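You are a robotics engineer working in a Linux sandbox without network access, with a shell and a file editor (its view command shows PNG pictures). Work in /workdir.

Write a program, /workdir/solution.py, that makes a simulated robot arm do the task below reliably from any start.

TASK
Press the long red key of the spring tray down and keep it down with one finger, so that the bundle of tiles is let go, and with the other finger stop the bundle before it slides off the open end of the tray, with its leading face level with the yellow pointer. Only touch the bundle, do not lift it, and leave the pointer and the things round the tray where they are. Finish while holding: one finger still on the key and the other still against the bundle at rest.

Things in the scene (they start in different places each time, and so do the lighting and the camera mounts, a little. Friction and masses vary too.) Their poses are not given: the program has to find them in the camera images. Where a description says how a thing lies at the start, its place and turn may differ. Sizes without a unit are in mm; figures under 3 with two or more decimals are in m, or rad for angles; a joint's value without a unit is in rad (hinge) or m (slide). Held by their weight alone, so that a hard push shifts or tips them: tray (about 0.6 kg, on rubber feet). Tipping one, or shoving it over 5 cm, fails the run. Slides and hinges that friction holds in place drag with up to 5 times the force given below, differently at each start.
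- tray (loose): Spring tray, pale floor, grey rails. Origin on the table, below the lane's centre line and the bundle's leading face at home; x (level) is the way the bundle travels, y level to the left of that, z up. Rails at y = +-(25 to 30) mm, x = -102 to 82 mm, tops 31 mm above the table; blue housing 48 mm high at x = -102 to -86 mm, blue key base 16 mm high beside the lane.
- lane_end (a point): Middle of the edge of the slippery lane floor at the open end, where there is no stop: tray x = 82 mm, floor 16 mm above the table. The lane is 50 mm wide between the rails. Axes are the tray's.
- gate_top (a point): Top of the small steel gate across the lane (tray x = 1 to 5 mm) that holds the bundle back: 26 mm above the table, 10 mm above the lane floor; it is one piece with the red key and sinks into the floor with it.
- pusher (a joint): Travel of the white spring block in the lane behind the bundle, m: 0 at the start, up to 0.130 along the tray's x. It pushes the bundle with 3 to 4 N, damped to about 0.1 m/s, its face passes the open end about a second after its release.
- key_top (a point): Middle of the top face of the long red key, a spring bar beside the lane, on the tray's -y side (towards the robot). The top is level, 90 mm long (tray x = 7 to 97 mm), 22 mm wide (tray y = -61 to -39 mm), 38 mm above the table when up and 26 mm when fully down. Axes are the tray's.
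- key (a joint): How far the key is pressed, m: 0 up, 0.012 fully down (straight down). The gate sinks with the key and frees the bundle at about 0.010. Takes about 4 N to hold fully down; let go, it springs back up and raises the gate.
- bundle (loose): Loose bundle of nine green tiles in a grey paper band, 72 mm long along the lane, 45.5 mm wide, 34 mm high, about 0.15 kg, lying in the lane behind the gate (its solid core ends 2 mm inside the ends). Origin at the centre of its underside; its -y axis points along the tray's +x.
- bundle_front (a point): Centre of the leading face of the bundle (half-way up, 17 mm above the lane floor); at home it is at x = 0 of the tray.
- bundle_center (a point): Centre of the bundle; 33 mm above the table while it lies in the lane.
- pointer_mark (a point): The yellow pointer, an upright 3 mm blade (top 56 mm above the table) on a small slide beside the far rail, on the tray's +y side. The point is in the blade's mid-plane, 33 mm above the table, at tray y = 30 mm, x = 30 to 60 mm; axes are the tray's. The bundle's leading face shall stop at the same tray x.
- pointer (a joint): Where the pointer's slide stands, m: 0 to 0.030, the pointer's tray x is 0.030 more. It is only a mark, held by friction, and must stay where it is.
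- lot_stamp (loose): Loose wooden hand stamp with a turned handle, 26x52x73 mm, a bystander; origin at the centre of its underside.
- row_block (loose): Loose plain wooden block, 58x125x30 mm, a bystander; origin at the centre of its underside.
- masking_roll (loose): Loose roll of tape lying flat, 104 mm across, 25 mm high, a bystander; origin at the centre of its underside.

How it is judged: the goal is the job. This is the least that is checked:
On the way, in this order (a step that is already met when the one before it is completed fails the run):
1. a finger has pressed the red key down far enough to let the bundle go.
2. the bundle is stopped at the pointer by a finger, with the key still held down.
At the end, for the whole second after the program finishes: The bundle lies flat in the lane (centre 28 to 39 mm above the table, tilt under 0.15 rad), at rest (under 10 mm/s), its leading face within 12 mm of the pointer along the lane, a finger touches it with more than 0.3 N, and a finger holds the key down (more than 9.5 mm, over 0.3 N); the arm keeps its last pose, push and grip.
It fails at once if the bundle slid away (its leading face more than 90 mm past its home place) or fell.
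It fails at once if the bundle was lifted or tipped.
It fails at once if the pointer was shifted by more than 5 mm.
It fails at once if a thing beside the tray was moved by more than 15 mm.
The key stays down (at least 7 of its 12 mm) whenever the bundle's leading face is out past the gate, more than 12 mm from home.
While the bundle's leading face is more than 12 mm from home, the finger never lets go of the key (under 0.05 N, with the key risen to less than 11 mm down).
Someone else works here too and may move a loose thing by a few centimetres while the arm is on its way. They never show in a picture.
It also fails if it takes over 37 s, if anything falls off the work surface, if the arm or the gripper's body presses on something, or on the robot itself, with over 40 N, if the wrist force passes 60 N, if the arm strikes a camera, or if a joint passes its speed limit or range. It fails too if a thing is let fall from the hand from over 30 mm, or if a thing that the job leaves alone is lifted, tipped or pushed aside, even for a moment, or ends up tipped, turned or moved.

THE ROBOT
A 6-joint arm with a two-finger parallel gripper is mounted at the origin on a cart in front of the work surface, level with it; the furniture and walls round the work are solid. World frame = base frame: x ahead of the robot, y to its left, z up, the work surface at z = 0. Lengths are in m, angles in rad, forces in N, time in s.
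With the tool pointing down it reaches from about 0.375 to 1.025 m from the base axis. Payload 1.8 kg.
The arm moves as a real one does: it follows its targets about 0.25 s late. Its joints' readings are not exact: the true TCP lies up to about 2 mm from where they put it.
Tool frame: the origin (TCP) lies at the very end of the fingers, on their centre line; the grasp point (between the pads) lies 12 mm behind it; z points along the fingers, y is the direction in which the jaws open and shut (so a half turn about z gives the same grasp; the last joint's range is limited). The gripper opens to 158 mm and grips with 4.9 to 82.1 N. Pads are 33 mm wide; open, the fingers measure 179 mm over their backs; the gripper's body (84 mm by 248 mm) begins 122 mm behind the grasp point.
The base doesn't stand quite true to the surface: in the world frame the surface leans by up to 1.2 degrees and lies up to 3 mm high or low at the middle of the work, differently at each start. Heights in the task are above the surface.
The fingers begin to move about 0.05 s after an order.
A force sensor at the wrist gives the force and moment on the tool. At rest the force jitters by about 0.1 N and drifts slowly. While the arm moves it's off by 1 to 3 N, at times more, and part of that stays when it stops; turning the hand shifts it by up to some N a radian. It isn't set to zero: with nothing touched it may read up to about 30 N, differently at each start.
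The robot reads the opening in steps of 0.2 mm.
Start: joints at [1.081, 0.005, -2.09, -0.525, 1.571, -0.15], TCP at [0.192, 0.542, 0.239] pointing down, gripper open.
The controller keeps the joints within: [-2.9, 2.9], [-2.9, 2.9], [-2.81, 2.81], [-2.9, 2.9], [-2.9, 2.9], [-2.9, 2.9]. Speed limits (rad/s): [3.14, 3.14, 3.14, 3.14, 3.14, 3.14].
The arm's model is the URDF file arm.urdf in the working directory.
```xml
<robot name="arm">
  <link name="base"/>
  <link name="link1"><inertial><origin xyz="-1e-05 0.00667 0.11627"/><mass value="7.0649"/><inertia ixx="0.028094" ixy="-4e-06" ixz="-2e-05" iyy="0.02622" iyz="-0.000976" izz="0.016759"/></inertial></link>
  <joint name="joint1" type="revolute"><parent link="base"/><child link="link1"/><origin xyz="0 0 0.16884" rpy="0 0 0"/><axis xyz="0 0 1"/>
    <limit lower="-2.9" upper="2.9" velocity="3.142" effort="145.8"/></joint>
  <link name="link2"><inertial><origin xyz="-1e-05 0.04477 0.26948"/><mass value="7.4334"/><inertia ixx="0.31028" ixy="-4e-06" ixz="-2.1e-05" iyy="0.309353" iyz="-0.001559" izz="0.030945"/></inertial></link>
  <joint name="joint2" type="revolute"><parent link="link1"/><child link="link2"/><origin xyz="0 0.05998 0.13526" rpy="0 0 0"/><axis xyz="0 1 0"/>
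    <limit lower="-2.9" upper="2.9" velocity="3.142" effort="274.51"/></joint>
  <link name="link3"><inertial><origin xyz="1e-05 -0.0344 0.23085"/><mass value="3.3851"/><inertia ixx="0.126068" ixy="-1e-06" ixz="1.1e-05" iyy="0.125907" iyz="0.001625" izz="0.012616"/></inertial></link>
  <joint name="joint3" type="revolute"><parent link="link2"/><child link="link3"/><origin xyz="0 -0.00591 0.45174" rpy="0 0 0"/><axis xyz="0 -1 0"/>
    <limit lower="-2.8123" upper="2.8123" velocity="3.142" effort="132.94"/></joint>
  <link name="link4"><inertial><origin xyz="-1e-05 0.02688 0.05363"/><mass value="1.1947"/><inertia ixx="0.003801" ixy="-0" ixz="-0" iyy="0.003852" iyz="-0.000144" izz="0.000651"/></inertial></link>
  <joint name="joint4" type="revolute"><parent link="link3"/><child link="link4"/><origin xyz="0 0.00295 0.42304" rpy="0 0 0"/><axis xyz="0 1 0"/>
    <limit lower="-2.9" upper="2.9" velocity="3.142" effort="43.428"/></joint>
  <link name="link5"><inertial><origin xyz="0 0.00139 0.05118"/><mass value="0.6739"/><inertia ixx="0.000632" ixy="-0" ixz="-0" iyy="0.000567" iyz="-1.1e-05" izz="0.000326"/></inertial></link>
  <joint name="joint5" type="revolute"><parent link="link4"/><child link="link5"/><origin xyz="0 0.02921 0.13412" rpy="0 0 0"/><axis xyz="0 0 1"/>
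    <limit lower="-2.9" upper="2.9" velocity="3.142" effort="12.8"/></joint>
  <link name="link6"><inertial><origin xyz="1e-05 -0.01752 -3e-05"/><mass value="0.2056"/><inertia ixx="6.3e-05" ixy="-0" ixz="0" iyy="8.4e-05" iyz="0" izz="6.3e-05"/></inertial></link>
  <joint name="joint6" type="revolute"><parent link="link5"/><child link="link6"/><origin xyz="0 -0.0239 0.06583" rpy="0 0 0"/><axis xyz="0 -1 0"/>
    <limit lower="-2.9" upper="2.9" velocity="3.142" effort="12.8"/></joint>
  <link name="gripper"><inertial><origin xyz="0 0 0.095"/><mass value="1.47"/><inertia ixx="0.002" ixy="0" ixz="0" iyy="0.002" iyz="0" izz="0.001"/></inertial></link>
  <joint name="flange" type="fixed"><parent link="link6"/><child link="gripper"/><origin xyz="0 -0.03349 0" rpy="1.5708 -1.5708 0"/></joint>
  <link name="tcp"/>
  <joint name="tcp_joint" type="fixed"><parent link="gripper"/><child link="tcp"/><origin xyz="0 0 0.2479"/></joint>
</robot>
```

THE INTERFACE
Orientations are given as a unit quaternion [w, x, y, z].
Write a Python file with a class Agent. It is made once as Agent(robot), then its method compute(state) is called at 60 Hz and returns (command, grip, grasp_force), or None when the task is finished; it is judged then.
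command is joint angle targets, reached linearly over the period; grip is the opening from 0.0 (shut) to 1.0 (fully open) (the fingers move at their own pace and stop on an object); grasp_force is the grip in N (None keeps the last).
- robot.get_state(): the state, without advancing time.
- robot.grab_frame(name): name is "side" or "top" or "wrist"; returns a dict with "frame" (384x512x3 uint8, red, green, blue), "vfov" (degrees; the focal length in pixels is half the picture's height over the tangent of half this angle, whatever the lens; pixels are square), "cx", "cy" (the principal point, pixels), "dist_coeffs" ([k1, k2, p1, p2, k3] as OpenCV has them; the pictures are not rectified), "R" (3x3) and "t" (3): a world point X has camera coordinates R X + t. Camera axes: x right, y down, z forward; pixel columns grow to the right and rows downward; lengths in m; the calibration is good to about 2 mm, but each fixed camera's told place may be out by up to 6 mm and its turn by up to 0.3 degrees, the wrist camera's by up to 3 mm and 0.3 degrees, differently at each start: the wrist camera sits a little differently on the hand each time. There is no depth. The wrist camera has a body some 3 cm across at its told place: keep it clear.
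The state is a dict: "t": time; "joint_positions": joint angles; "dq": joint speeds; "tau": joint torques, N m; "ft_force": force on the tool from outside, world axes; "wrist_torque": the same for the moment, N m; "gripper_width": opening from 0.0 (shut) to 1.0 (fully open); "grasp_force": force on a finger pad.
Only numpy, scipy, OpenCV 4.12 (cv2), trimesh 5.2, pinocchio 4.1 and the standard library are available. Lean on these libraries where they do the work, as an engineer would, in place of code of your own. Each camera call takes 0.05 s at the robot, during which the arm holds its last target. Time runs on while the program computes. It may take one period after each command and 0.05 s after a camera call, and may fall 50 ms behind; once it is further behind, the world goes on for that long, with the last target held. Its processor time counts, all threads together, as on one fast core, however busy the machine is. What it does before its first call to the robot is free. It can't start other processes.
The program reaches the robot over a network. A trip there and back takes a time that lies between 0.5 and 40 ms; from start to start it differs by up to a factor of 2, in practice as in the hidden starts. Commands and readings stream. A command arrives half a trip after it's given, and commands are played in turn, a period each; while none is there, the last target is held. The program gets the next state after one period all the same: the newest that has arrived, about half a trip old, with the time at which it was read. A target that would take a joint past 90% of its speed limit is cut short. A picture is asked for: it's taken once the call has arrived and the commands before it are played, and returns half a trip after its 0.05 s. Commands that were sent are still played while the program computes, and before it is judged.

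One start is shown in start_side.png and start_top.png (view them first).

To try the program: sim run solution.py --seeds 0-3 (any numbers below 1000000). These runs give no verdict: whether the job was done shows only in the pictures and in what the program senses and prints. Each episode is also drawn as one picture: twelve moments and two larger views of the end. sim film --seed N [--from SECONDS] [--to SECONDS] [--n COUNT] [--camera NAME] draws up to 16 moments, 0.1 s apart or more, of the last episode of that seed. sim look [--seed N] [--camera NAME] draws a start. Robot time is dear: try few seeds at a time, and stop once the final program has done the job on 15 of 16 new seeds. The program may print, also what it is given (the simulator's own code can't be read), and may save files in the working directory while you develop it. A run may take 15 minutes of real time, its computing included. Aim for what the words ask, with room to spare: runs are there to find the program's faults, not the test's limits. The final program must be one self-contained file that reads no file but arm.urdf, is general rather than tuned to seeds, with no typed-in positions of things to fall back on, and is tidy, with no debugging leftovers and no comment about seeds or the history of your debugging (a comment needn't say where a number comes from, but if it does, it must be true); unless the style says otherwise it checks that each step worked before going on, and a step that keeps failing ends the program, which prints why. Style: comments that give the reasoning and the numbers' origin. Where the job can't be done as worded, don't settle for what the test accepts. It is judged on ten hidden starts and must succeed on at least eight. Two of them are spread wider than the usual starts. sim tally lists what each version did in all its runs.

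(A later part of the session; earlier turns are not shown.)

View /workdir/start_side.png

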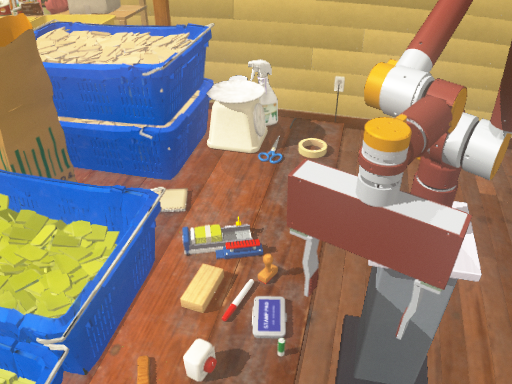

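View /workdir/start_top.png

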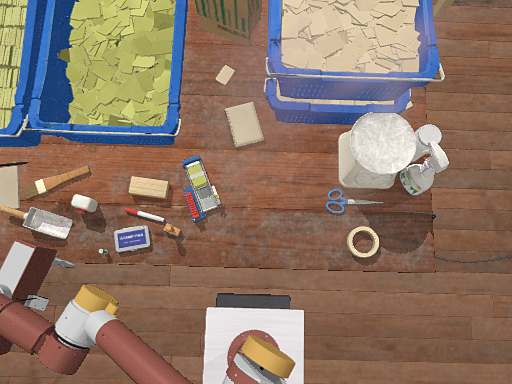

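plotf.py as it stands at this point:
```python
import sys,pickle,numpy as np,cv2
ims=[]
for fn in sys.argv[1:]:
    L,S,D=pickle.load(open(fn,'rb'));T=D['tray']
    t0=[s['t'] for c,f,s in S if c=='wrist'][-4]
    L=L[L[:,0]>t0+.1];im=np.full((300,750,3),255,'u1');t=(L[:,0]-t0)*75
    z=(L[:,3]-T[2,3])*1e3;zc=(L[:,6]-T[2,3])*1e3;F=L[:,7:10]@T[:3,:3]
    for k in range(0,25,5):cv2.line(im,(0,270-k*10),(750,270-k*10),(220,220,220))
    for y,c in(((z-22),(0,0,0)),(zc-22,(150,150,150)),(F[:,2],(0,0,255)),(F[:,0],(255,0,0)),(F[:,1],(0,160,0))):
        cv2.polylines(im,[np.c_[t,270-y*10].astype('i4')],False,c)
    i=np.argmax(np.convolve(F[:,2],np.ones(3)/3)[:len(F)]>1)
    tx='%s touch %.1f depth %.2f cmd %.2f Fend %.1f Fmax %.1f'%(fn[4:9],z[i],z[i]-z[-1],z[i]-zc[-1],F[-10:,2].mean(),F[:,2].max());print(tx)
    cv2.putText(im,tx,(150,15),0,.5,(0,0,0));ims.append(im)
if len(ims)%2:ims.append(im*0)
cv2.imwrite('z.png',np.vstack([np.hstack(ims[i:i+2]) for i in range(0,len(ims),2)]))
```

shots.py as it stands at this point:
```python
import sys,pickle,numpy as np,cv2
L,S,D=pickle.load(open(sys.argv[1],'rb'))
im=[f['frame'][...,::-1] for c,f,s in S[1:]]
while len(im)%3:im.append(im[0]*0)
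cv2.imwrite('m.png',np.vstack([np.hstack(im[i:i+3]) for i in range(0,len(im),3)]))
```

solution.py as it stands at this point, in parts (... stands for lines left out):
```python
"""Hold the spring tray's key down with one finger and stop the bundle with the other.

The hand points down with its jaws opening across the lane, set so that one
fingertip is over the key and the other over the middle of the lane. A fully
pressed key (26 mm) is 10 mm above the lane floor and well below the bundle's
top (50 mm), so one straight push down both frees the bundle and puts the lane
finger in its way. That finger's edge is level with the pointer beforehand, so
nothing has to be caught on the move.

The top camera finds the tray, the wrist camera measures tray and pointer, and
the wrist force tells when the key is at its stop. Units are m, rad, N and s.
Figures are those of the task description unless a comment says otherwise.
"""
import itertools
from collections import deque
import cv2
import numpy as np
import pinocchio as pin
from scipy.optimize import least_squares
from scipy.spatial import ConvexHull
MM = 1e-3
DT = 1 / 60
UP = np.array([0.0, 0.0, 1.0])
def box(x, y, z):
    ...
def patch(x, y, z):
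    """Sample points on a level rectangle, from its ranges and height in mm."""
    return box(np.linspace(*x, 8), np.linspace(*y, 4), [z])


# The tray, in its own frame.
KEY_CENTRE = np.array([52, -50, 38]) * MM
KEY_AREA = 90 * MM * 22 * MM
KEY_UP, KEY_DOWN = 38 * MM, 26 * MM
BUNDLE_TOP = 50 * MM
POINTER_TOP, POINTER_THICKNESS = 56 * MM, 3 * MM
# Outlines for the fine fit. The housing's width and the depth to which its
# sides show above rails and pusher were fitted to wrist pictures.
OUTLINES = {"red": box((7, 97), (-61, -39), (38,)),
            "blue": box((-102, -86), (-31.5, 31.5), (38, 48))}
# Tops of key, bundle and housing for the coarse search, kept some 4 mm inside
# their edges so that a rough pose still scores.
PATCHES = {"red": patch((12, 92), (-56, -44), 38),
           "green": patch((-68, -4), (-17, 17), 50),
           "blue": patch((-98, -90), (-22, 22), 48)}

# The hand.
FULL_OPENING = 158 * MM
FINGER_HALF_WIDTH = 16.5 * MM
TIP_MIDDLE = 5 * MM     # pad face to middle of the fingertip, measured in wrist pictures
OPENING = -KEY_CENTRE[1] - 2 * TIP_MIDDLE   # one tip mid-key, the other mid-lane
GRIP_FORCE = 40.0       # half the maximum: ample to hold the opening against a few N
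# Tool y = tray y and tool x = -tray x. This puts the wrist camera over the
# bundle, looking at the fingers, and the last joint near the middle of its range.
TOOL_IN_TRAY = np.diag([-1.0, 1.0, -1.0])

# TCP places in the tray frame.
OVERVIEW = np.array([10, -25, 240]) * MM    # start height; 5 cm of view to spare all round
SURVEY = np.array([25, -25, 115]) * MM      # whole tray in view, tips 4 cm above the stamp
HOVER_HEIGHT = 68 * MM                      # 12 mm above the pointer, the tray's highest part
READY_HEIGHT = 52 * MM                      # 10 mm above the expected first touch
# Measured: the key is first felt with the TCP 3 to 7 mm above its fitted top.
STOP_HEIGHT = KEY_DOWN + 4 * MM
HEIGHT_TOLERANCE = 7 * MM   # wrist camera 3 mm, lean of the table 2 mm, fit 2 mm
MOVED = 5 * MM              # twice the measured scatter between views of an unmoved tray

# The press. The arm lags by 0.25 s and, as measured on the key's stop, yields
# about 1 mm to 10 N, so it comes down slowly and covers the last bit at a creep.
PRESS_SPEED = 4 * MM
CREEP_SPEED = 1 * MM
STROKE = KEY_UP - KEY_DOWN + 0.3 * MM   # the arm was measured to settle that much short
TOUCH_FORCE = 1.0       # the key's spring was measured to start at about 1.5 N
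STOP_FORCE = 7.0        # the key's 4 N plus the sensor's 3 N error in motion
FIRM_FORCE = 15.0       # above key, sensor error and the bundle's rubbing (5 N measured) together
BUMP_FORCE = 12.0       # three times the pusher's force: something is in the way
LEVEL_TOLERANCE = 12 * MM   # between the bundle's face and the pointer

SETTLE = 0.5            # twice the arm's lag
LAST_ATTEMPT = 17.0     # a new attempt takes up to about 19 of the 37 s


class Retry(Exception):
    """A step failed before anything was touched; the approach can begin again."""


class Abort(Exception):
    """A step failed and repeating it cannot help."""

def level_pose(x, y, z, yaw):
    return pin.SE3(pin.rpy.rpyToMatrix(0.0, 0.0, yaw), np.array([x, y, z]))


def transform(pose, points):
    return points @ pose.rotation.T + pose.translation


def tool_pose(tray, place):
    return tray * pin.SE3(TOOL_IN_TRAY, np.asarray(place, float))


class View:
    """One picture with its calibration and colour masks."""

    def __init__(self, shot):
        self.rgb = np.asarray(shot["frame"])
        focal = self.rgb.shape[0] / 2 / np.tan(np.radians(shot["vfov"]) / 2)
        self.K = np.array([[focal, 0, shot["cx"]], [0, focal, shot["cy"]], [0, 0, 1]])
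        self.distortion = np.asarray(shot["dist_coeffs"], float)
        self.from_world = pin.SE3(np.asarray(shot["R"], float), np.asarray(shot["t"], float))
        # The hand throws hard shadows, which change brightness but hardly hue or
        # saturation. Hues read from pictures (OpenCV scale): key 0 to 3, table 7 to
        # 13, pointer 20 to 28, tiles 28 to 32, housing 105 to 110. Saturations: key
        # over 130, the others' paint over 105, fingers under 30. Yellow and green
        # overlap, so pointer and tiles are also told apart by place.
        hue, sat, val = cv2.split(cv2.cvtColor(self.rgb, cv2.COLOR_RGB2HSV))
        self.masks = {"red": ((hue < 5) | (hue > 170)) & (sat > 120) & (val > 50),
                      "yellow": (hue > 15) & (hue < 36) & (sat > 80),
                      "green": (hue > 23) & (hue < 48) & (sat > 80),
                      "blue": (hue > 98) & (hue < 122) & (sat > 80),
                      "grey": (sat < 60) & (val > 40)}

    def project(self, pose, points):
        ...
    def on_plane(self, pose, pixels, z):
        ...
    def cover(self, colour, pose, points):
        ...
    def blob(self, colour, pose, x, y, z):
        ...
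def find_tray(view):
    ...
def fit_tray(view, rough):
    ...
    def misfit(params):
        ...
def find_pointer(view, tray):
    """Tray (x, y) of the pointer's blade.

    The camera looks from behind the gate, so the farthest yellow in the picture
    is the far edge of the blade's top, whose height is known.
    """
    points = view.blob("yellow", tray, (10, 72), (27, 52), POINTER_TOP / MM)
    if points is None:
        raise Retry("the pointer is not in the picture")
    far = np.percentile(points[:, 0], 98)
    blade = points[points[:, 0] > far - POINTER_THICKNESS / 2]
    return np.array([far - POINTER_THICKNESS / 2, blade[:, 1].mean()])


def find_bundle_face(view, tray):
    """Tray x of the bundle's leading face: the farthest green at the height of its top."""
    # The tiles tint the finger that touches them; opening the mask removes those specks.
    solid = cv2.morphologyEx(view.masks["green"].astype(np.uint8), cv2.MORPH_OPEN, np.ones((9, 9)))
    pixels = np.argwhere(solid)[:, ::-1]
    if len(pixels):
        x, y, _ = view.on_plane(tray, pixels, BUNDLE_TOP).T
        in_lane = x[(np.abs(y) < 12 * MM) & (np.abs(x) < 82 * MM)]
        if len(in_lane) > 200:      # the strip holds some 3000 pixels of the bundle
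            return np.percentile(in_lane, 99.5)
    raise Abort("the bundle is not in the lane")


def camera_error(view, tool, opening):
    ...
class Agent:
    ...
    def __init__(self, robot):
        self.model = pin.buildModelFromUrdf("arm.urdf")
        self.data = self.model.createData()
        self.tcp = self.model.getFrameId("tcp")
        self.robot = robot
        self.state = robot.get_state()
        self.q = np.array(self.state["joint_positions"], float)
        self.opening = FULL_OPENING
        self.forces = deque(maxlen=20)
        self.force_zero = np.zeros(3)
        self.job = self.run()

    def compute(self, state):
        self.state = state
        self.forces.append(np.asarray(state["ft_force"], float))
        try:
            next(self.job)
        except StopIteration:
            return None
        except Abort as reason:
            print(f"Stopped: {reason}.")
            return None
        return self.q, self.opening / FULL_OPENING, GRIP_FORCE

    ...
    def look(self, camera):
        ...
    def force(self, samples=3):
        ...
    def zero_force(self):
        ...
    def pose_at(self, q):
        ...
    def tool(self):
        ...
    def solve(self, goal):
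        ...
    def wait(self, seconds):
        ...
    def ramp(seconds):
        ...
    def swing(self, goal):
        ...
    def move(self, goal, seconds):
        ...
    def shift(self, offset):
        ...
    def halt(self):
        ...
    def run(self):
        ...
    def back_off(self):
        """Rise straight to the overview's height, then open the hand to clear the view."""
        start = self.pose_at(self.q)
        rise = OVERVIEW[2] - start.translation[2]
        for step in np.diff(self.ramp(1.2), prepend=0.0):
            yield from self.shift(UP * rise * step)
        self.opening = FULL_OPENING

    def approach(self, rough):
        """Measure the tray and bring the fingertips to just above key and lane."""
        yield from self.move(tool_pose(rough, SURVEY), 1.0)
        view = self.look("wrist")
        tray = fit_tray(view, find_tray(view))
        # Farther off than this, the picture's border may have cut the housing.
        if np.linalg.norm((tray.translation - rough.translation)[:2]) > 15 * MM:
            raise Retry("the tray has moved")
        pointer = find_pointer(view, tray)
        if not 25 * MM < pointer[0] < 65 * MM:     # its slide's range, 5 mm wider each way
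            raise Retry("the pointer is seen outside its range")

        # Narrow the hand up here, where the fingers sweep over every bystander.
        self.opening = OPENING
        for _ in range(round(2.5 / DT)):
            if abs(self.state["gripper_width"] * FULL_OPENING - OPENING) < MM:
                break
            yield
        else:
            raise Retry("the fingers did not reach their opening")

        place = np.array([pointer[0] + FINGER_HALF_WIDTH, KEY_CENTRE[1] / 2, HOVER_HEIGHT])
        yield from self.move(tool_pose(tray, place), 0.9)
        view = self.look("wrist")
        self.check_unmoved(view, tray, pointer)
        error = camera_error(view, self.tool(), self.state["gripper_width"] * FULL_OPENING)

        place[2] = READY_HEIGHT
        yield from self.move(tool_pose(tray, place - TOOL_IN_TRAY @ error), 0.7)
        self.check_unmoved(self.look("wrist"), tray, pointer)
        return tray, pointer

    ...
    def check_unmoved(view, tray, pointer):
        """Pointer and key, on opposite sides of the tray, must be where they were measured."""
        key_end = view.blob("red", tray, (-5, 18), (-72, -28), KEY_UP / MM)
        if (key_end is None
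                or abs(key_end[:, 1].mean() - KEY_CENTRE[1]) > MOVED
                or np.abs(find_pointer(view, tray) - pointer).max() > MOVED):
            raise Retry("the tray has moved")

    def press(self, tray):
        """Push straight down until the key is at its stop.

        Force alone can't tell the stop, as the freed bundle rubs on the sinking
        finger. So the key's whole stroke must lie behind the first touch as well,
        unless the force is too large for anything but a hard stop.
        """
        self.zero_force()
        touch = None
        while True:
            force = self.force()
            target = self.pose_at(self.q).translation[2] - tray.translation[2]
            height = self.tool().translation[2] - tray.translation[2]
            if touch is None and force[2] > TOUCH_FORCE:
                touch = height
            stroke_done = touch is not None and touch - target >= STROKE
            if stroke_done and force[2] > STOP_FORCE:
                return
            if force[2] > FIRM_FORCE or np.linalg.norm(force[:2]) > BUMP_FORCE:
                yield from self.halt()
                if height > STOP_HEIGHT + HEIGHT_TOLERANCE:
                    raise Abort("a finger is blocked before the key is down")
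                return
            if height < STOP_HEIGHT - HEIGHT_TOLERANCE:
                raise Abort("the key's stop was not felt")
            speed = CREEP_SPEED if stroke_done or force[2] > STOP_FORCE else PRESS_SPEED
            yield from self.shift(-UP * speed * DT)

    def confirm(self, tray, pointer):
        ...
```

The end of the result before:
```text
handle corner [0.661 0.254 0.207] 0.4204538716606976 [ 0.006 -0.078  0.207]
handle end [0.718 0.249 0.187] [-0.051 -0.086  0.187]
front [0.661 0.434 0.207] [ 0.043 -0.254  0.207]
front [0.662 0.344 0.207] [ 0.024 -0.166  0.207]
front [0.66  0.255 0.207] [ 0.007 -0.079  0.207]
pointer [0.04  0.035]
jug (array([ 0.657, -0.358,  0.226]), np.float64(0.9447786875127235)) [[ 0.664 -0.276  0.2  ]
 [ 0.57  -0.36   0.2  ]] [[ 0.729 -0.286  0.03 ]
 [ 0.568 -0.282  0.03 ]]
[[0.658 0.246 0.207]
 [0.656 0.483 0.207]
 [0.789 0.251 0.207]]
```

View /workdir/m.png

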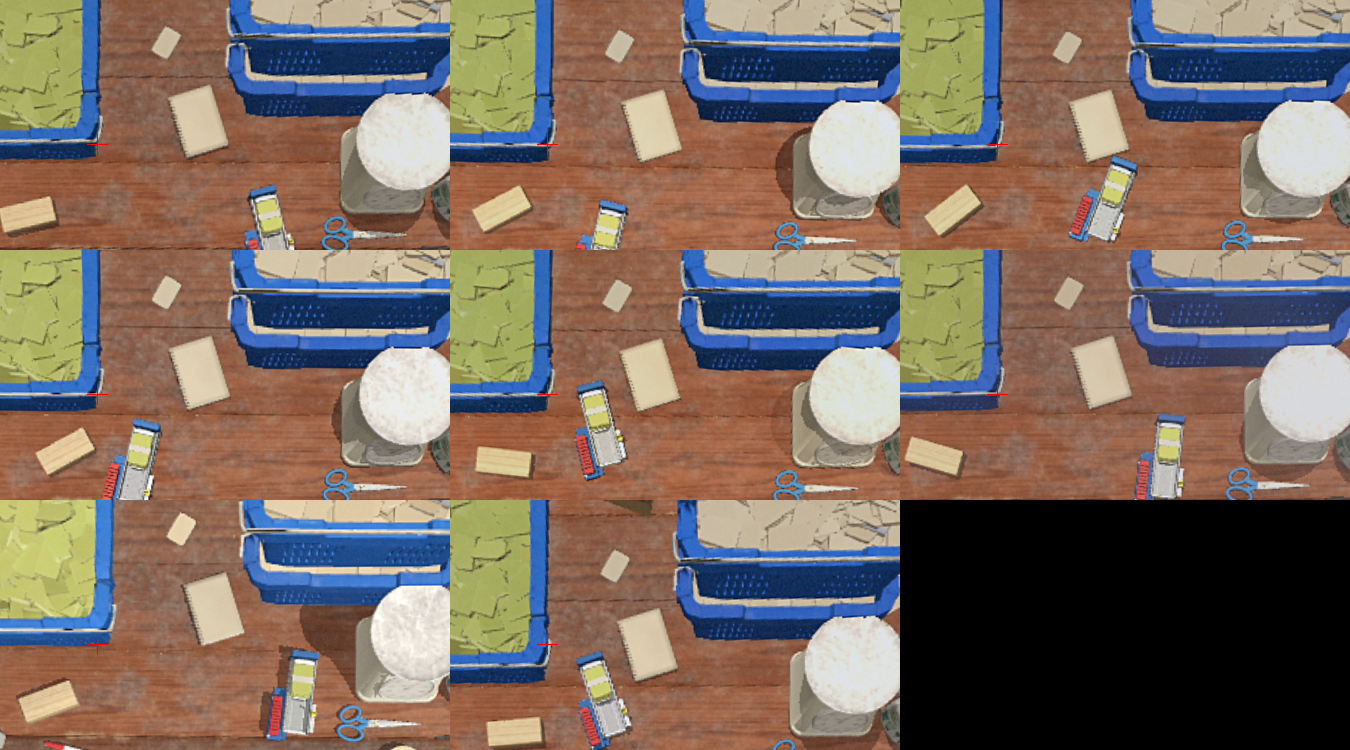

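```bash
cd /workdir; cp solution.py d/v8.py; python3 - <<'E'
s=open('solution.py').read()
def rep(a,b):
    global s
    assert s.count(a)==1,a
    s=s.replace(a,b)
def between(a,b,new):
    global s
    i=s.index(a);j=s.index(b,i)
    s=s[:i]+new+s[j:]
rep('''nothing has to be caught on the move.
''','''nothing has to be caught on the move. Over a tray far out on the bench the hand
leans back, to keep its wide body clear of the tall things that stand there.
''')
rep('BUNDLE_TOP = 50 * MM\n','''KEY_NEAR_END = np.array([7, -50]) * MM
BUNDLE_TOP = 50 * MM
TOP_TILE_REAR = 70 * MM     # behind the leading face, measured with the bundle at home
''')
between('# TCP places in','# Measured: the key is','''# TCP places in the tray frame. The crate and the jug at the back of the bench were
# measured to be 0.21 and 0.23 m high. The fingers stay narrow and over the tray,
# and for the upright looks the hand's body (134 mm above the TCP) stays above both.
# With the TCP at y = 23 mm the camera is over the lane: it sees the key beside the
# fingers and the pointer between them.
OVERVIEW = np.array([35, 23, 300]) * MM     # some 4 cm of view to spare behind the tray
SURVEY = np.array([25, 23, 125]) * MM       # the tray fills two thirds of the picture
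HOVER_HEIGHT = 115 * MM
READY_HEIGHT = 52 * MM                      # 10 mm above the expected first touch
# On the key, the body is lower than crate and jug. Leaning 25 degrees towards the
# open end draws it 6 cm away from them, while the finger still meets the bundle
# 10 mm below its top. Near the base nothing tall stands, and the arm could not
# fold far enough, so the lean grows with the tray's distance.
LEAN_DISTANCES, LEAN_ANGLES = (0.56, 0.64), (0.0, np.radians(25))
''')
rep('with the TCP 3 to 7 mm above','with the fingertip 3 to 7 mm above')
between('def tool_pose','class View','''def tool_pose(tray, place, lean=0.0):
    rotation = pin.rpy.rpyToMatrix(0.0, lean, 0.0) @ TOOL_IN_TRAY
    return tray * pin.SE3(rotation, np.asarray(place, float))


def tip_height(tray, tool):
    """Height above the table of the fingertips' lower corners."""
    return (tool.translation[2] - FINGER_HALF_WIDTH * abs(tool.rotation[2, 0])
            - tray.translation[2])


''')
between('def find_bundle_face','    # The tiles tint','''def find_bundle_face(view, tray):
    """Tray x of the leading face of the bundle, once it has left its home.

    It is taken from the top tile's rear edge, which, unlike the front one, is the
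    border of the green in the picture however the hand leans.
    """
''')
rep("    # The tiles tint the finger that touches them; opening the mask removes those specks.","    # Opening the mask removes crumbs and specks of reflected green.")
rep('np.percentile(in_lane, 99.5)','np.percentile(in_lane, 0.5) + TOP_TILE_REAR')
rep('        self.opening = FULL_OPENING\n        self.forces','        self.forces')
rep('self.q, self.opening / FULL_OPENING','self.q, OPENING / FULL_OPENING')
rep("height, then open the hand to clear the view.","height.")
rep('''        self.opening = FULL_OPENING

    def approach''','''
    def approach''')
rep('''        yield from self.move(tool_pose(rough, SURVEY), 1.0)
''','''        opening = self.state["gripper_width"] * FULL_OPENING
        if abs(opening - OPENING) > MM:
            raise Retry("the fingers have not reached their opening")
        yield from self.move(tool_pose(rough, SURVEY), 1.3)
''')
between('        # Narrow the hand up here','    def press(self','''        # Over key and lane, the key finger's tip is seen against the red.
        across = KEY_CENTRE[1] / 2
        hover = np.array([pointer[0] + FINGER_HALF_WIDTH, across, HOVER_HEIGHT])
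        yield from self.move(tool_pose(tray, hover), 0.8)
        view = self.look("wrist")
        self.check_unmoved(view, tray)
        if abs(find_pointer(view, tray) - pointer) > MOVED:
            raise Retry("two looks at the pointer disagree")
        error = TOOL_IN_TRAY @ camera_error(view, self.tool(), opening)

        # The tips' rear corners stand level with the pointer; their front corners,
        # the lower ones, reach at most x = 93 mm, which is still on the key.
        lean = np.interp(np.linalg.norm(tray.translation[:2]), LEAN_DISTANCES, LEAN_ANGLES)
        ready = np.array([pointer + FINGER_HALF_WIDTH * np.cos(lean), across,
                          READY_HEIGHT + FINGER_HALF_WIDTH * np.sin(lean)])
        yield from self.move(tool_pose(tray, ready - error, lean), 1.5)
        self.check_unmoved(self.look("wrist"), tray)
        return tray, pointer

    @staticmethod
    def check_unmoved(view, tray):
        """The key's near end, which the fingers never hide, must be where it was measured."""
        points = view.blob("red", tray, (-10, 18), (-75, -25), KEY_UP / MM)
        if points is None:
            raise Retry("the tray has moved")
        end = np.array([np.percentile(points[:, 0], 2), points[:, 1].mean()])
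        if np.abs(end - KEY_NEAR_END).max() > MOVED:
            raise Retry("the tray has moved")

''')
s=s.replace('pointer[0]','pointer')
rep('"""Tray (x, y) of the pointer\'s blade.','"""Tray x of the pointer\'s blade.')
between('    far = np.percentile','\n\ndef find_bundle','    return np.percentile(points[:, 0], 98) - POINTER_THICKNESS / 2\n')
rep('target = self.pose_at(self.q).translation[2] - tray.translation[2]','target = tip_height(tray, self.pose_at(self.q))')
rep('height = self.tool().translation[2] - tray.translation[2]','height = tip_height(tray, self.tool())')
open('solution.py','w').write(s)
w=open('wrap.txt').read()
w=w.replace("s.tool().translation,s.pose_at(s.q).translation","low(s.tool()),low(s.pose_at(s.q))").replace("class Agent(_A):","def low(T): return T.translation-UP*FINGER_HALF_WIDTH*abs(T.rotation[2,0])\nclass Agent(_A):").replace(",_fp(v,tray)*1e3","").replace("wait(1.5)","wait(.6)")
open('wrap.txt','w').write(w)
E
mkdir d/old; mv d/r_* d/old; cat solution.py wrap.txt > dev.py; for s in 109 4 1; do sim run dev.py --seeds $s; done; python3 plotf.py $(ls -tr d/r_*); python3 shots.py $(ls -tr d/r_*|head -1)
```

View /workdir/m.png

View /workdir/z.png

```text
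seed 109: ran (17.03 s)
  peaks (forces smoothed over 0.04 s; joint_speed as a share of its limit): {'wrist_N': 9.6, 'joint_speed': 0.39}
  printed:
    tray [ 0.6458  0.1776 -0.0022] -10.791081117838047
    ptr 36.995819524937716
    ptr 37.349345413396044
    camerr [0.3556 1.8676]
    Holding: bundle -0.3 mm from the pointer, pressing with 8.2 N.
    later [-4.9798 -0.3886  8.2045] 36.71521887397898
    d/r_117210.pkl q [ 0.3027  0.6881 -2.3342 -1.8417  1.3702  0.4513]
seed 109 drawn, picture: /workdir/pics/film_32_109.png
1 run
seed 4: ran (16.68 s)
  peaks (forces smoothed over 0.04 s; joint_speed as a share of its limit): {'wrist_N': 10.41, 'joint_speed': 0.4}
  printed:
    tray [ 0.5952  0.0322 -0.0019] -20.43251973167048
    ptr 56.21005206072196
    ptr 55.720755307408915
    camerr [ 1.5612 -0.9714]
    Holding: bundle +1.3 mm from the pointer, pressing with 9.1 N.
    later [-5.4584  0.7286  9.0767] 57.50028864202545
    d/r_235115.pkl q [ 0.0315  0.4574 -2.4814 -1.5506  1.4967  0.3813]
seed 4 drawn, picture: /workdir/pics/film_33_4.png
1 run
seed 1: ran (17.45 s)
  peaks (forces smoothed over 0.04 s; joint_speed as a share of its limit): {'wrist_N': 12.2, 'joint_speed': 0.4}
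  printed:
    tray [ 0.5025  0.032  -0.0005] 22.38560718364448
    ptr 46.89430034188327
    ptr 46.470325215640685
    camerr [-1.5102 -3.2081]
    Holding: bundle -0.1 mm from the pointer, pressing with 10.4 N.
    later [-6.1684  0.8018 10.3966] 46.80397206942207
    d/r_209860.pkl q [-0.1329  0.2592 -2.6106 -1.299   1.5708 -0.5236]
seed 1 drawn, picture: /workdir/pics/film_34_1.png
1 run
11721 touch 40.0 depth 11.56 cmd 12.38 Fend 8.2 Fmax 8.3
23511 touch 43.1 depth 12.09 cmd 12.47 Fend 9.0 Fmax 9.5
20986 touch 40.7 depth 12.10 cmd 12.32 Fend 10.4 Fmax 10.6
```

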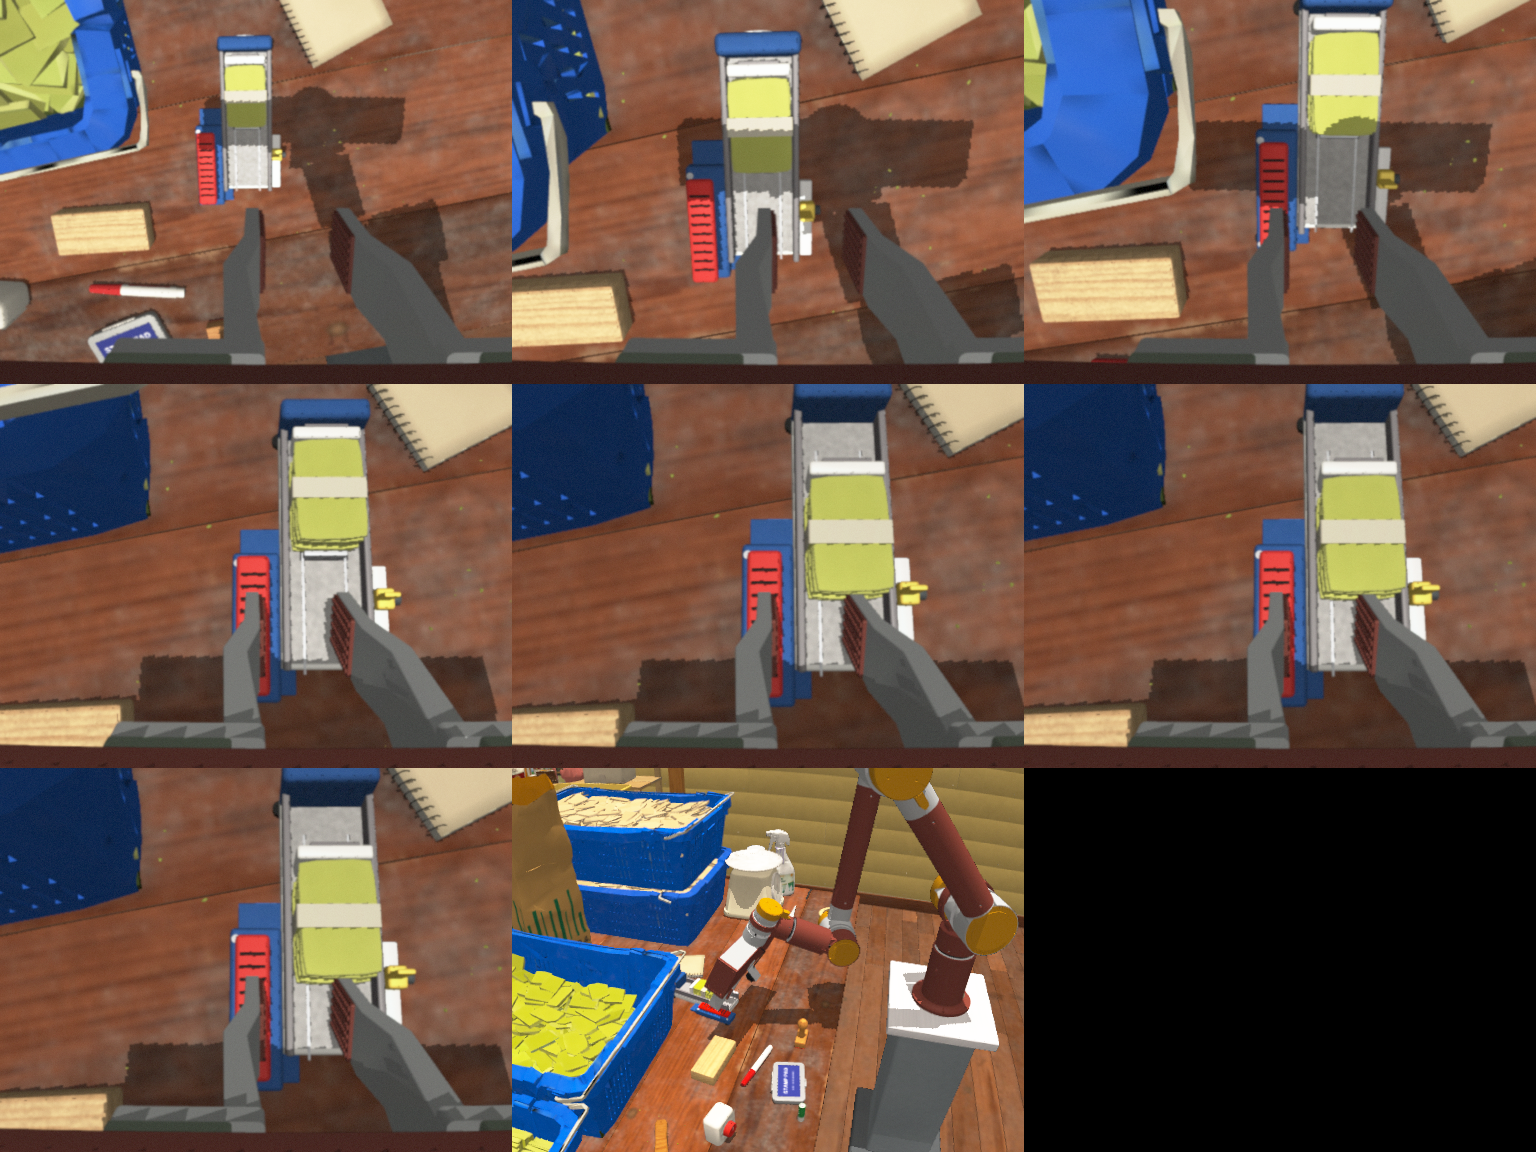

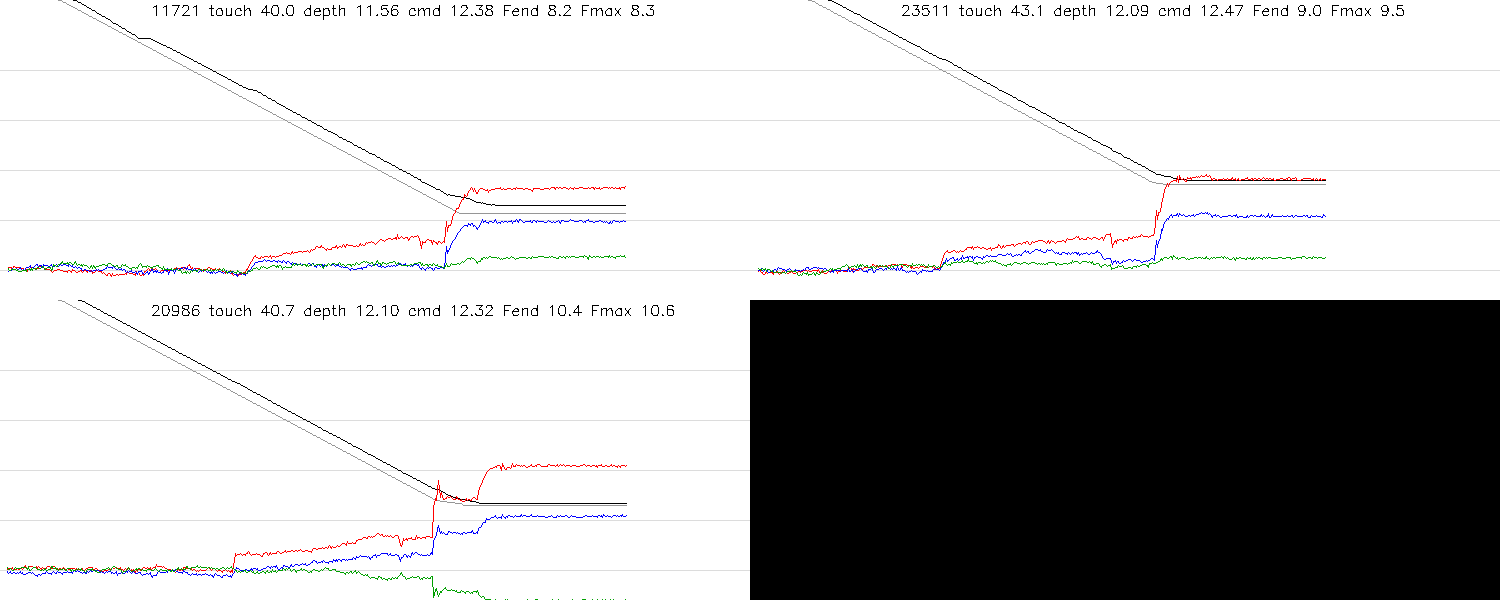

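```bash
cd /workdir; python3 - <<'E'
s=open('solution.py').read()
for a,b in [('fingertip 3 to 7 mm','fingertip 2 to 7 mm'),('holds some 3000','holds over 3000'),('to settle that much short','to settle about that short'),('before anything was touched','before the key was pressed'),("key\n        # over 130, the others' paint over 105,","key\n        # 130 to 200, the other paints 105 to 180,"),
 ("fingers under 30. Yellow and green\n        # overlap, so pointer and tiles are also told apart by place.","fingers under 30. Yellow and\n        # green overlap, so pointer and tiles are also told apart by place.")]:
    assert s.count(a)==1,a;s=s.replace(a,b)
open('solution.py','w').write(s)
E
(cat solution.py wrap.txt inj.txt; echo 'UPTO=4;SHIFT=[-.02,-.02,0];BLANK=-1') > dev_a.py; sim run dev_a.py --seeds 8
sim run solution.py --seeds 300-307 | grep -v 'printed\|drawn'
```

```text
seed 8: ran (25.37 s, 0.11 s of it while the program computed)
  peaks (forces smoothed over 0.04 s; joint_speed as a share of its limit): {'wrist_N': 9.19, 'joint_speed': 0.42}
  printed:
    tray [ 0.6282  0.1515 -0.0052] 14.15984062382509
    ptr 33.298646720357986
    ptr 34.35656245165885
    The fingertip was not made out; using the camera's told place.
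    camerr [0. 0.]
    Trying again: the tray has moved.
    tray [ 0.6493  0.1712 -0.0025] 14.258733936069177
    ptr 33.048779380321164
    ptr 33.42573793467103
    camerr [-1.5002 -1.9349]
    Holding: bundle +0.6 mm from the pointer, pressing with 8.4 N.
    later [-5.9397 -1.449   8.3556] 33.62603334011364
    d/r_353764.pkl q [ 0.1329  0.7064 -2.4008 -1.9701  1.6197 -0.1052]
seed 8 drawn, picture: /workdir/pics/film_35_8.png
1 run
seed 300: ran (16.83 s)
  peaks (forces smoothed over 0.04 s; joint_speed as a share of its limit): {'wrist_N': 10.39, 'joint_speed': 0.4}
    Holding: bundle +0.3 mm from the pointer, pressing with 9.2 N.
seed 301: ran (17.79 s)
  peaks (forces smoothed over 0.04 s; joint_speed as a share of its limit): {'wrist_N': 11.91, 'joint_speed': 0.41}
    Holding: bundle +1.2 mm from the pointer, pressing with 10.6 N.
seed 302: ran (16.11 s)
  peaks (forces smoothed over 0.04 s; joint_speed as a share of its limit): {'wrist_N': 10.13, 'joint_speed': 0.4}
    Holding: bundle -0.8 mm from the pointer, pressing with 8.5 N.
seed 303: ran (17.38 s)
  peaks (forces smoothed over 0.04 s; joint_speed as a share of its limit): {'wrist_N': 10.51, 'joint_speed': 0.41}
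    Holding: bundle -0.2 mm from the pointer, pressing with 9.5 N.
seed 304: ran (16.62 s)
  peaks (forces smoothed over 0.04 s; joint_speed as a share of its limit): {'wrist_N': 10.68, 'joint_speed': 0.4}
    Holding: bundle +1.2 mm from the pointer, pressing with 9.4 N.
seed 305: ran (15.8 s)
  peaks (forces smoothed over 0.04 s; joint_speed as a share of its limit): {'wrist_N': 9.07, 'joint_speed': 0.4}
    Holding: bundle +1.7 mm from the pointer, pressing with 8.0 N.
seed 306: ran (17.02 s)
  peaks (forces smoothed over 0.04 s; joint_speed as a share of its limit): {'wrist_N': 11.9, 'joint_speed': 0.4}
    Holding: bundle +1.1 mm from the pointer, pressing with 9.9 N.
seed 307: ran (16.39 s)
  peaks (forces smoothed over 0.04 s; joint_speed as a share of its limit): {'wrist_N': 11.0, 'joint_speed': 0.39}
    Holding: bundle +0.5 mm from the pointer, pressing with 8.7 N.
8 run
```

```bash
cd /workdir; sim run solution.py --seeds 308-315 | grep -v 'printed\|drawn'; python3 - <<'E'
import cv2,glob,numpy as np
ims=[]
for s in range(300,316):
    im=cv2.imread(glob.glob(f'pics/film_*_{s}.png')[-1])[675:,:600][40:400,130:510].copy();cv2.putText(im,str(s),(5,20),0,.7,(255,255,255),2);ims.append(im)
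cv2.imwrite('m.png',np.vstack([np.hstack(ims[i:i+4]) for i in range(0,16,4)]))
E
sim tally | tail -5; awk 'length>100' solution.py; python3 -m pyflakes solution.py 2>&1 | head; sed -n 1,100p solution.py
```

View /workdir/m.png

```text
seed 308: ran (16.59 s)
  peaks (forces smoothed over 0.04 s; joint_speed as a share of its limit): {'wrist_N': 7.34, 'joint_speed': 0.4}
    Holding: bundle +0.3 mm from the pointer, pressing with 7.5 N.
seed 309: ran (16.46 s)
  peaks (forces smoothed over 0.04 s; joint_speed as a share of its limit): {'wrist_N': 12.09, 'joint_speed': 0.41}
    Holding: bundle +1.7 mm from the pointer, pressing with 10.4 N.
seed 310: ran (16.28 s)
  peaks (forces smoothed over 0.04 s; joint_speed as a share of its limit): {'wrist_N': 10.91, 'joint_speed': 0.39}
    Holding: bundle +0.4 mm from the pointer, pressing with 9.4 N.
seed 311: ran (16.37 s)
  peaks (forces smoothed over 0.04 s; joint_speed as a share of its limit): {'wrist_N': 12.8, 'joint_speed': 0.4}
    Holding: bundle +0.2 mm from the pointer, pressing with 10.5 N.
seed 312: ran (17.29 s)
  peaks (forces smoothed over 0.04 s; joint_speed as a share of its limit): {'wrist_N': 13.77, 'joint_speed': 0.41}
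    Holding: bundle +0.0 mm from the pointer, pressing with 11.5 N.
seed 313: ran (17.5 s)
  peaks (forces smoothed over 0.04 s; joint_speed as a share of its limit): {'wrist_N': 9.05, 'joint_speed': 0.4}
    Holding: bundle -0.8 mm from the pointer, pressing with 8.7 N.
seed 314: ran (16.93 s)
  peaks (forces smoothed over 0.04 s; joint_speed as a share of its limit): {'wrist_N': 9.85, 'joint_speed': 0.4}
    Holding: bundle +0.8 mm from the pointer, pressing with 8.9 N.
seed 315: ran (16.12 s)
  peaks (forces smoothed over 0.04 s; joint_speed as a share of its limit): {'wrist_N': 10.63, 'joint_speed': 0.41}
    Holding: bundle +0.3 mm from the pointer, pressing with 8.9 N.
8 run
version 8, solution.py: 16 runs, on seeds 109,111-112,119,200-211; peak wrist force 61 N, highest fall 0 mm, largest shift of a thing to be left alone 0 mm
version 9, probe2.py: 1 runs, on seeds 109; peak wrist force 3 N, highest fall 0 mm, largest shift of a thing to be left alone 0 mm
version 10, dev.py: 3 runs, on seeds 1,4,109; peak wrist force 12 N, highest fall 0 mm, largest shift of a thing to be left alone 0 mm
version 11, dev_a.py: 1 runs, on seeds 8; peak wrist force 9 N, highest fall 0 mm, largest shift of a thing to be left alone 0 mm
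version 12, solution.py as it stands: 16 runs, on seeds 300-315; peak wrist force 14 N, highest fall 0 mm, largest shift of a thing to be left alone 0 mm
"""Hold the spring tray's key down with one finger and stop the bundle with the other.

The hand points down with its jaws opening across the lane, set so that one
fingertip is over the key and the other over the middle of the lane. A fully
pressed key (26 mm) is 10 mm above the lane floor and well below the bundle's
top (50 mm), so one straight push down both frees the bundle and puts the lane
finger in its way. That finger's edge is level with the pointer beforehand, so
nothing has to be caught on the move. Over a tray far out on the bench the hand
leans back, to keep its wide body clear of the tall things that stand there.

The top camera finds the tray, the wrist camera measures tray and pointer, and
the wrist force tells when the key is at its stop. Units are m, rad, N and s.
Figures are those of the task description unless a comment says otherwise.
"""
import itertools
from collections import deque

import cv2
import numpy as np
import pinocchio as pin
from scipy.optimize import least_squares
from scipy.spatial import ConvexHull

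MM = 1e-3
DT = 1 / 60
UP = np.array([0.0, 0.0, 1.0])


def box(x, y, z):
    """Corners of a box, from its ranges in mm."""
    return np.array(list(itertools.product(x, y, z)), float) * MM


def patch(x, y, z):
    """Sample points on a level rectangle, from its ranges and height in mm."""
    return box(np.linspace(*x, 8), np.linspace(*y, 4), [z])


# The tray, in its own frame.
KEY_CENTRE = np.array([52, -50, 38]) * MM
KEY_AREA = 90 * MM * 22 * MM
KEY_UP, KEY_DOWN = 38 * MM, 26 * MM
KEY_NEAR_END = np.array([7, -50]) * MM
BUNDLE_TOP = 50 * MM
TOP_TILE_REAR = 70 * MM     # behind the leading face, measured with the bundle at home
POINTER_TOP, POINTER_THICKNESS = 56 * MM, 3 * MM
# Outlines for the fine fit. The housing's width and the depth to which its
# sides show above rails and pusher were fitted to wrist pictures.
OUTLINES = {"red": box((7, 97), (-61, -39), (38,)),
            "blue": box((-102, -86), (-31.5, 31.5), (38, 48))}
# Tops of key, bundle and housing for the coarse search, kept some 4 mm inside
# their edges so that a rough pose still scores.
PATCHES = {"red": patch((12, 92), (-56, -44), 38),
           "green": patch((-68, -4), (-17, 17), 50),
           "blue": patch((-98, -90), (-22, 22), 48)}

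# The hand.
FULL_OPENING = 158 * MM
FINGER_HALF_WIDTH = 16.5 * MM
TIP_MIDDLE = 5 * MM     # pad face to middle of the fingertip, measured in wrist pictures
OPENING = -KEY_CENTRE[1] - 2 * TIP_MIDDLE   # one tip mid-key, the other mid-lane
GRIP_FORCE = 40.0       # half the maximum: ample to hold the opening against a few N
# Tool y = tray y and tool x = -tray x. This puts the wrist camera over the
# bundle, looking at the fingers, and the last joint near the middle of its range.
TOOL_IN_TRAY = np.diag([-1.0, 1.0, -1.0])

# TCP places in the tray frame. The crate and the jug at the back of the bench were
# measured to be 0.21 and 0.23 m high. The fingers stay narrow and over the tray,
# and for the upright looks the hand's body (134 mm above the TCP) stays above both.
# With the TCP at y = 23 mm the camera is over the lane: it sees the key beside the
# fingers and the pointer between them.
OVERVIEW = np.array([35, 23, 300]) * MM     # some 4 cm of view to spare behind the tray
SURVEY = np.array([25, 23, 125]) * MM       # the tray fills two thirds of the picture
HOVER_HEIGHT = 115 * MM
READY_HEIGHT = 52 * MM                      # 10 mm above the expected first touch
# On the key, the body is lower than crate and jug. Leaning 25 degrees towards the
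# open end draws it 6 cm away from them, while the finger still meets the bundle
# 10 mm below its top. Near the base nothing tall stands, and the arm could not
# fold far enough, so the lean grows with the tray's distance.
LEAN_DISTANCES, LEAN_ANGLES = (0.56, 0.64), (0.0, np.radians(25))
# Measured: the key is first felt with the fingertip 2 to 7 mm above its fitted top.
STOP_HEIGHT = KEY_DOWN + 4 * MM
HEIGHT_TOLERANCE = 7 * MM   # wrist camera 3 mm, lean of the table 2 mm, fit 2 mm
MOVED = 5 * MM              # twice the measured scatter between views of an unmoved tray

# The press. The arm lags by 0.25 s and, as measured on the key's stop, yields
# about 1 mm to 10 N, so it comes down slowly and covers the last bit at a creep.
PRESS_SPEED = 4 * MM
CREEP_SPEED = 1 * MM
STROKE = KEY_UP - KEY_DOWN + 0.3 * MM   # the arm was measured to settle about that short
TOUCH_FORCE = 1.0       # the key's spring was measured to start at about 1.5 N
STOP_FORCE = 7.0        # the key's 4 N plus the sensor's 3 N error in motion
FIRM_FORCE = 15.0       # above key, sensor error and the bundle's rubbing (5 N measured) together
BUMP_FORCE = 12.0       # three times the pusher's force: something is in the way
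LEVEL_TOLERANCE = 12 * MM   # between the bundle's face and the pointer

SETTLE = 0.5            # twice the arm's lag
LAST_ATTEMPT = 17.0     # a new attempt takes up to about 19 of the 37 s
```

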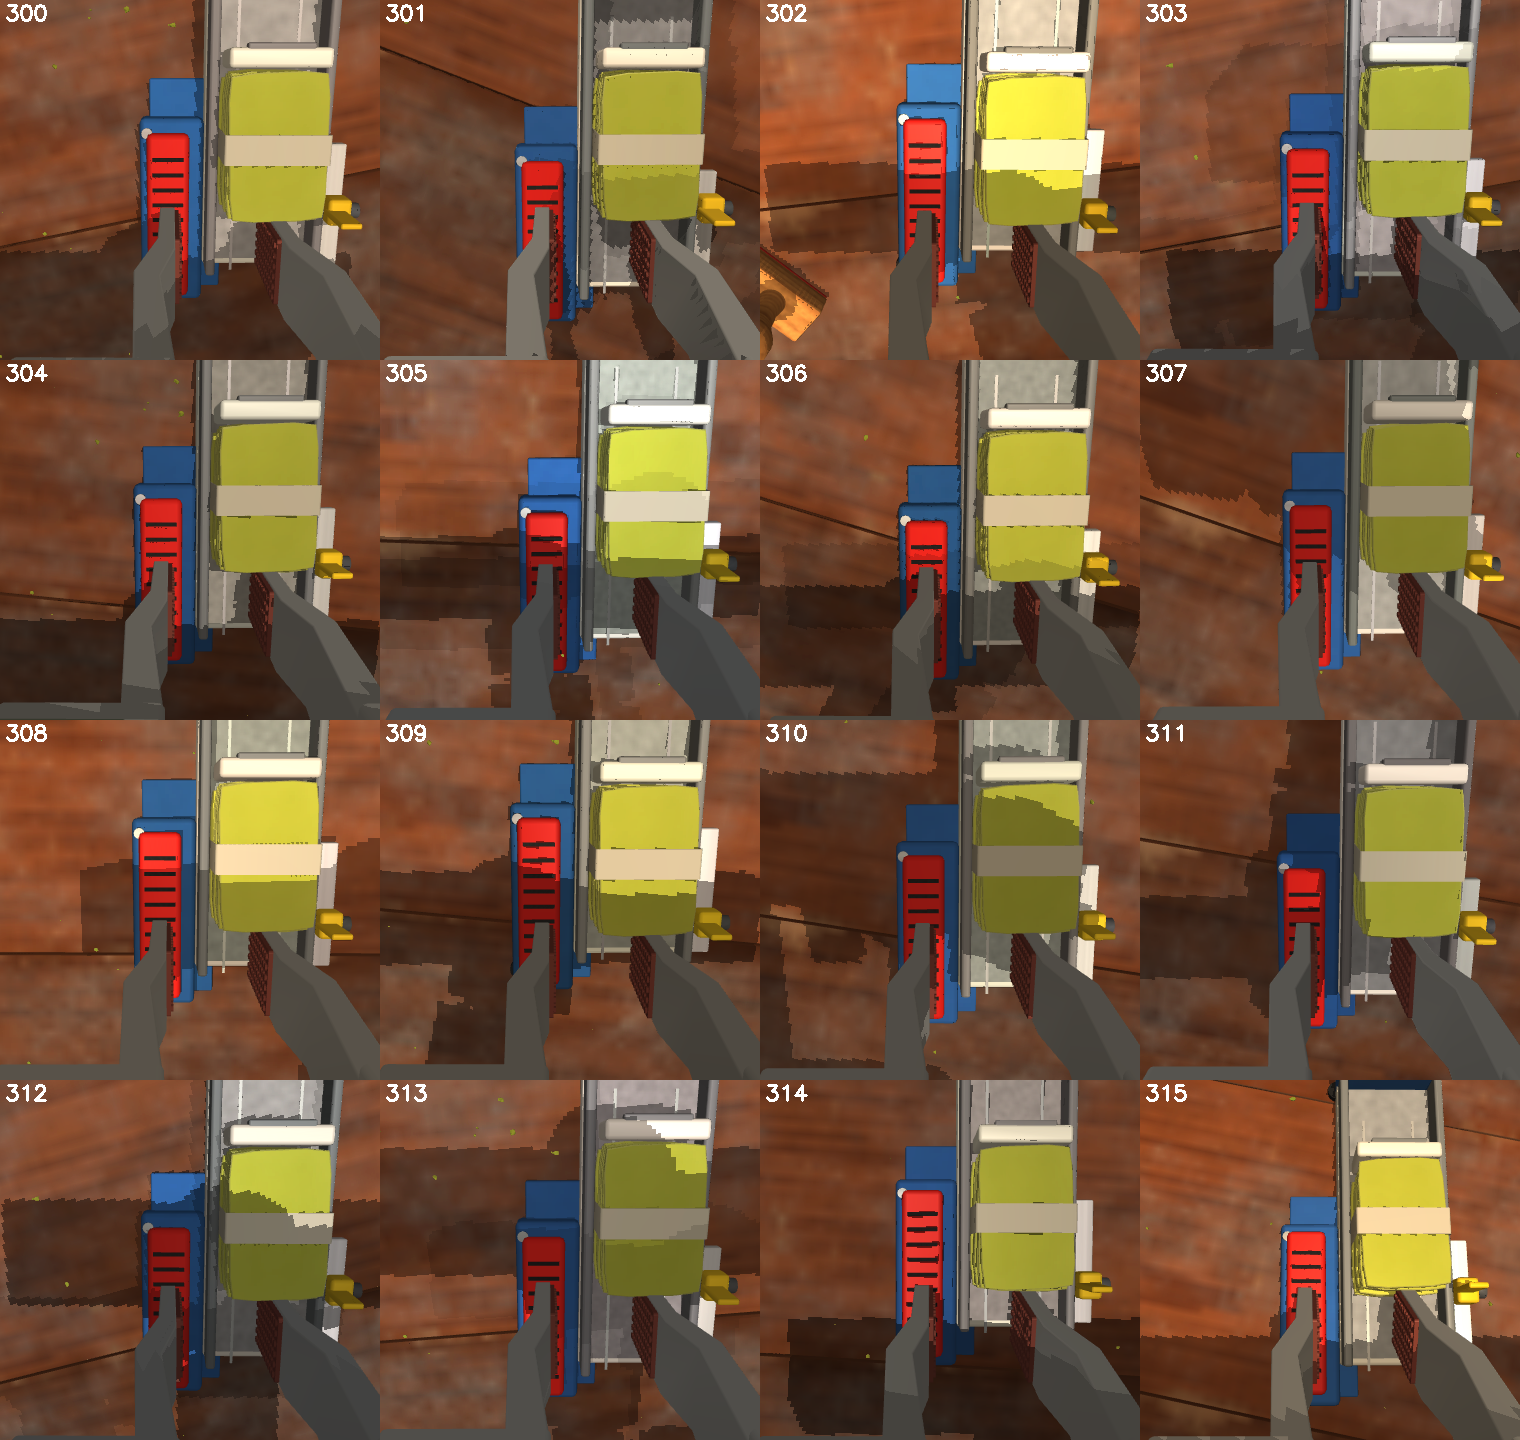

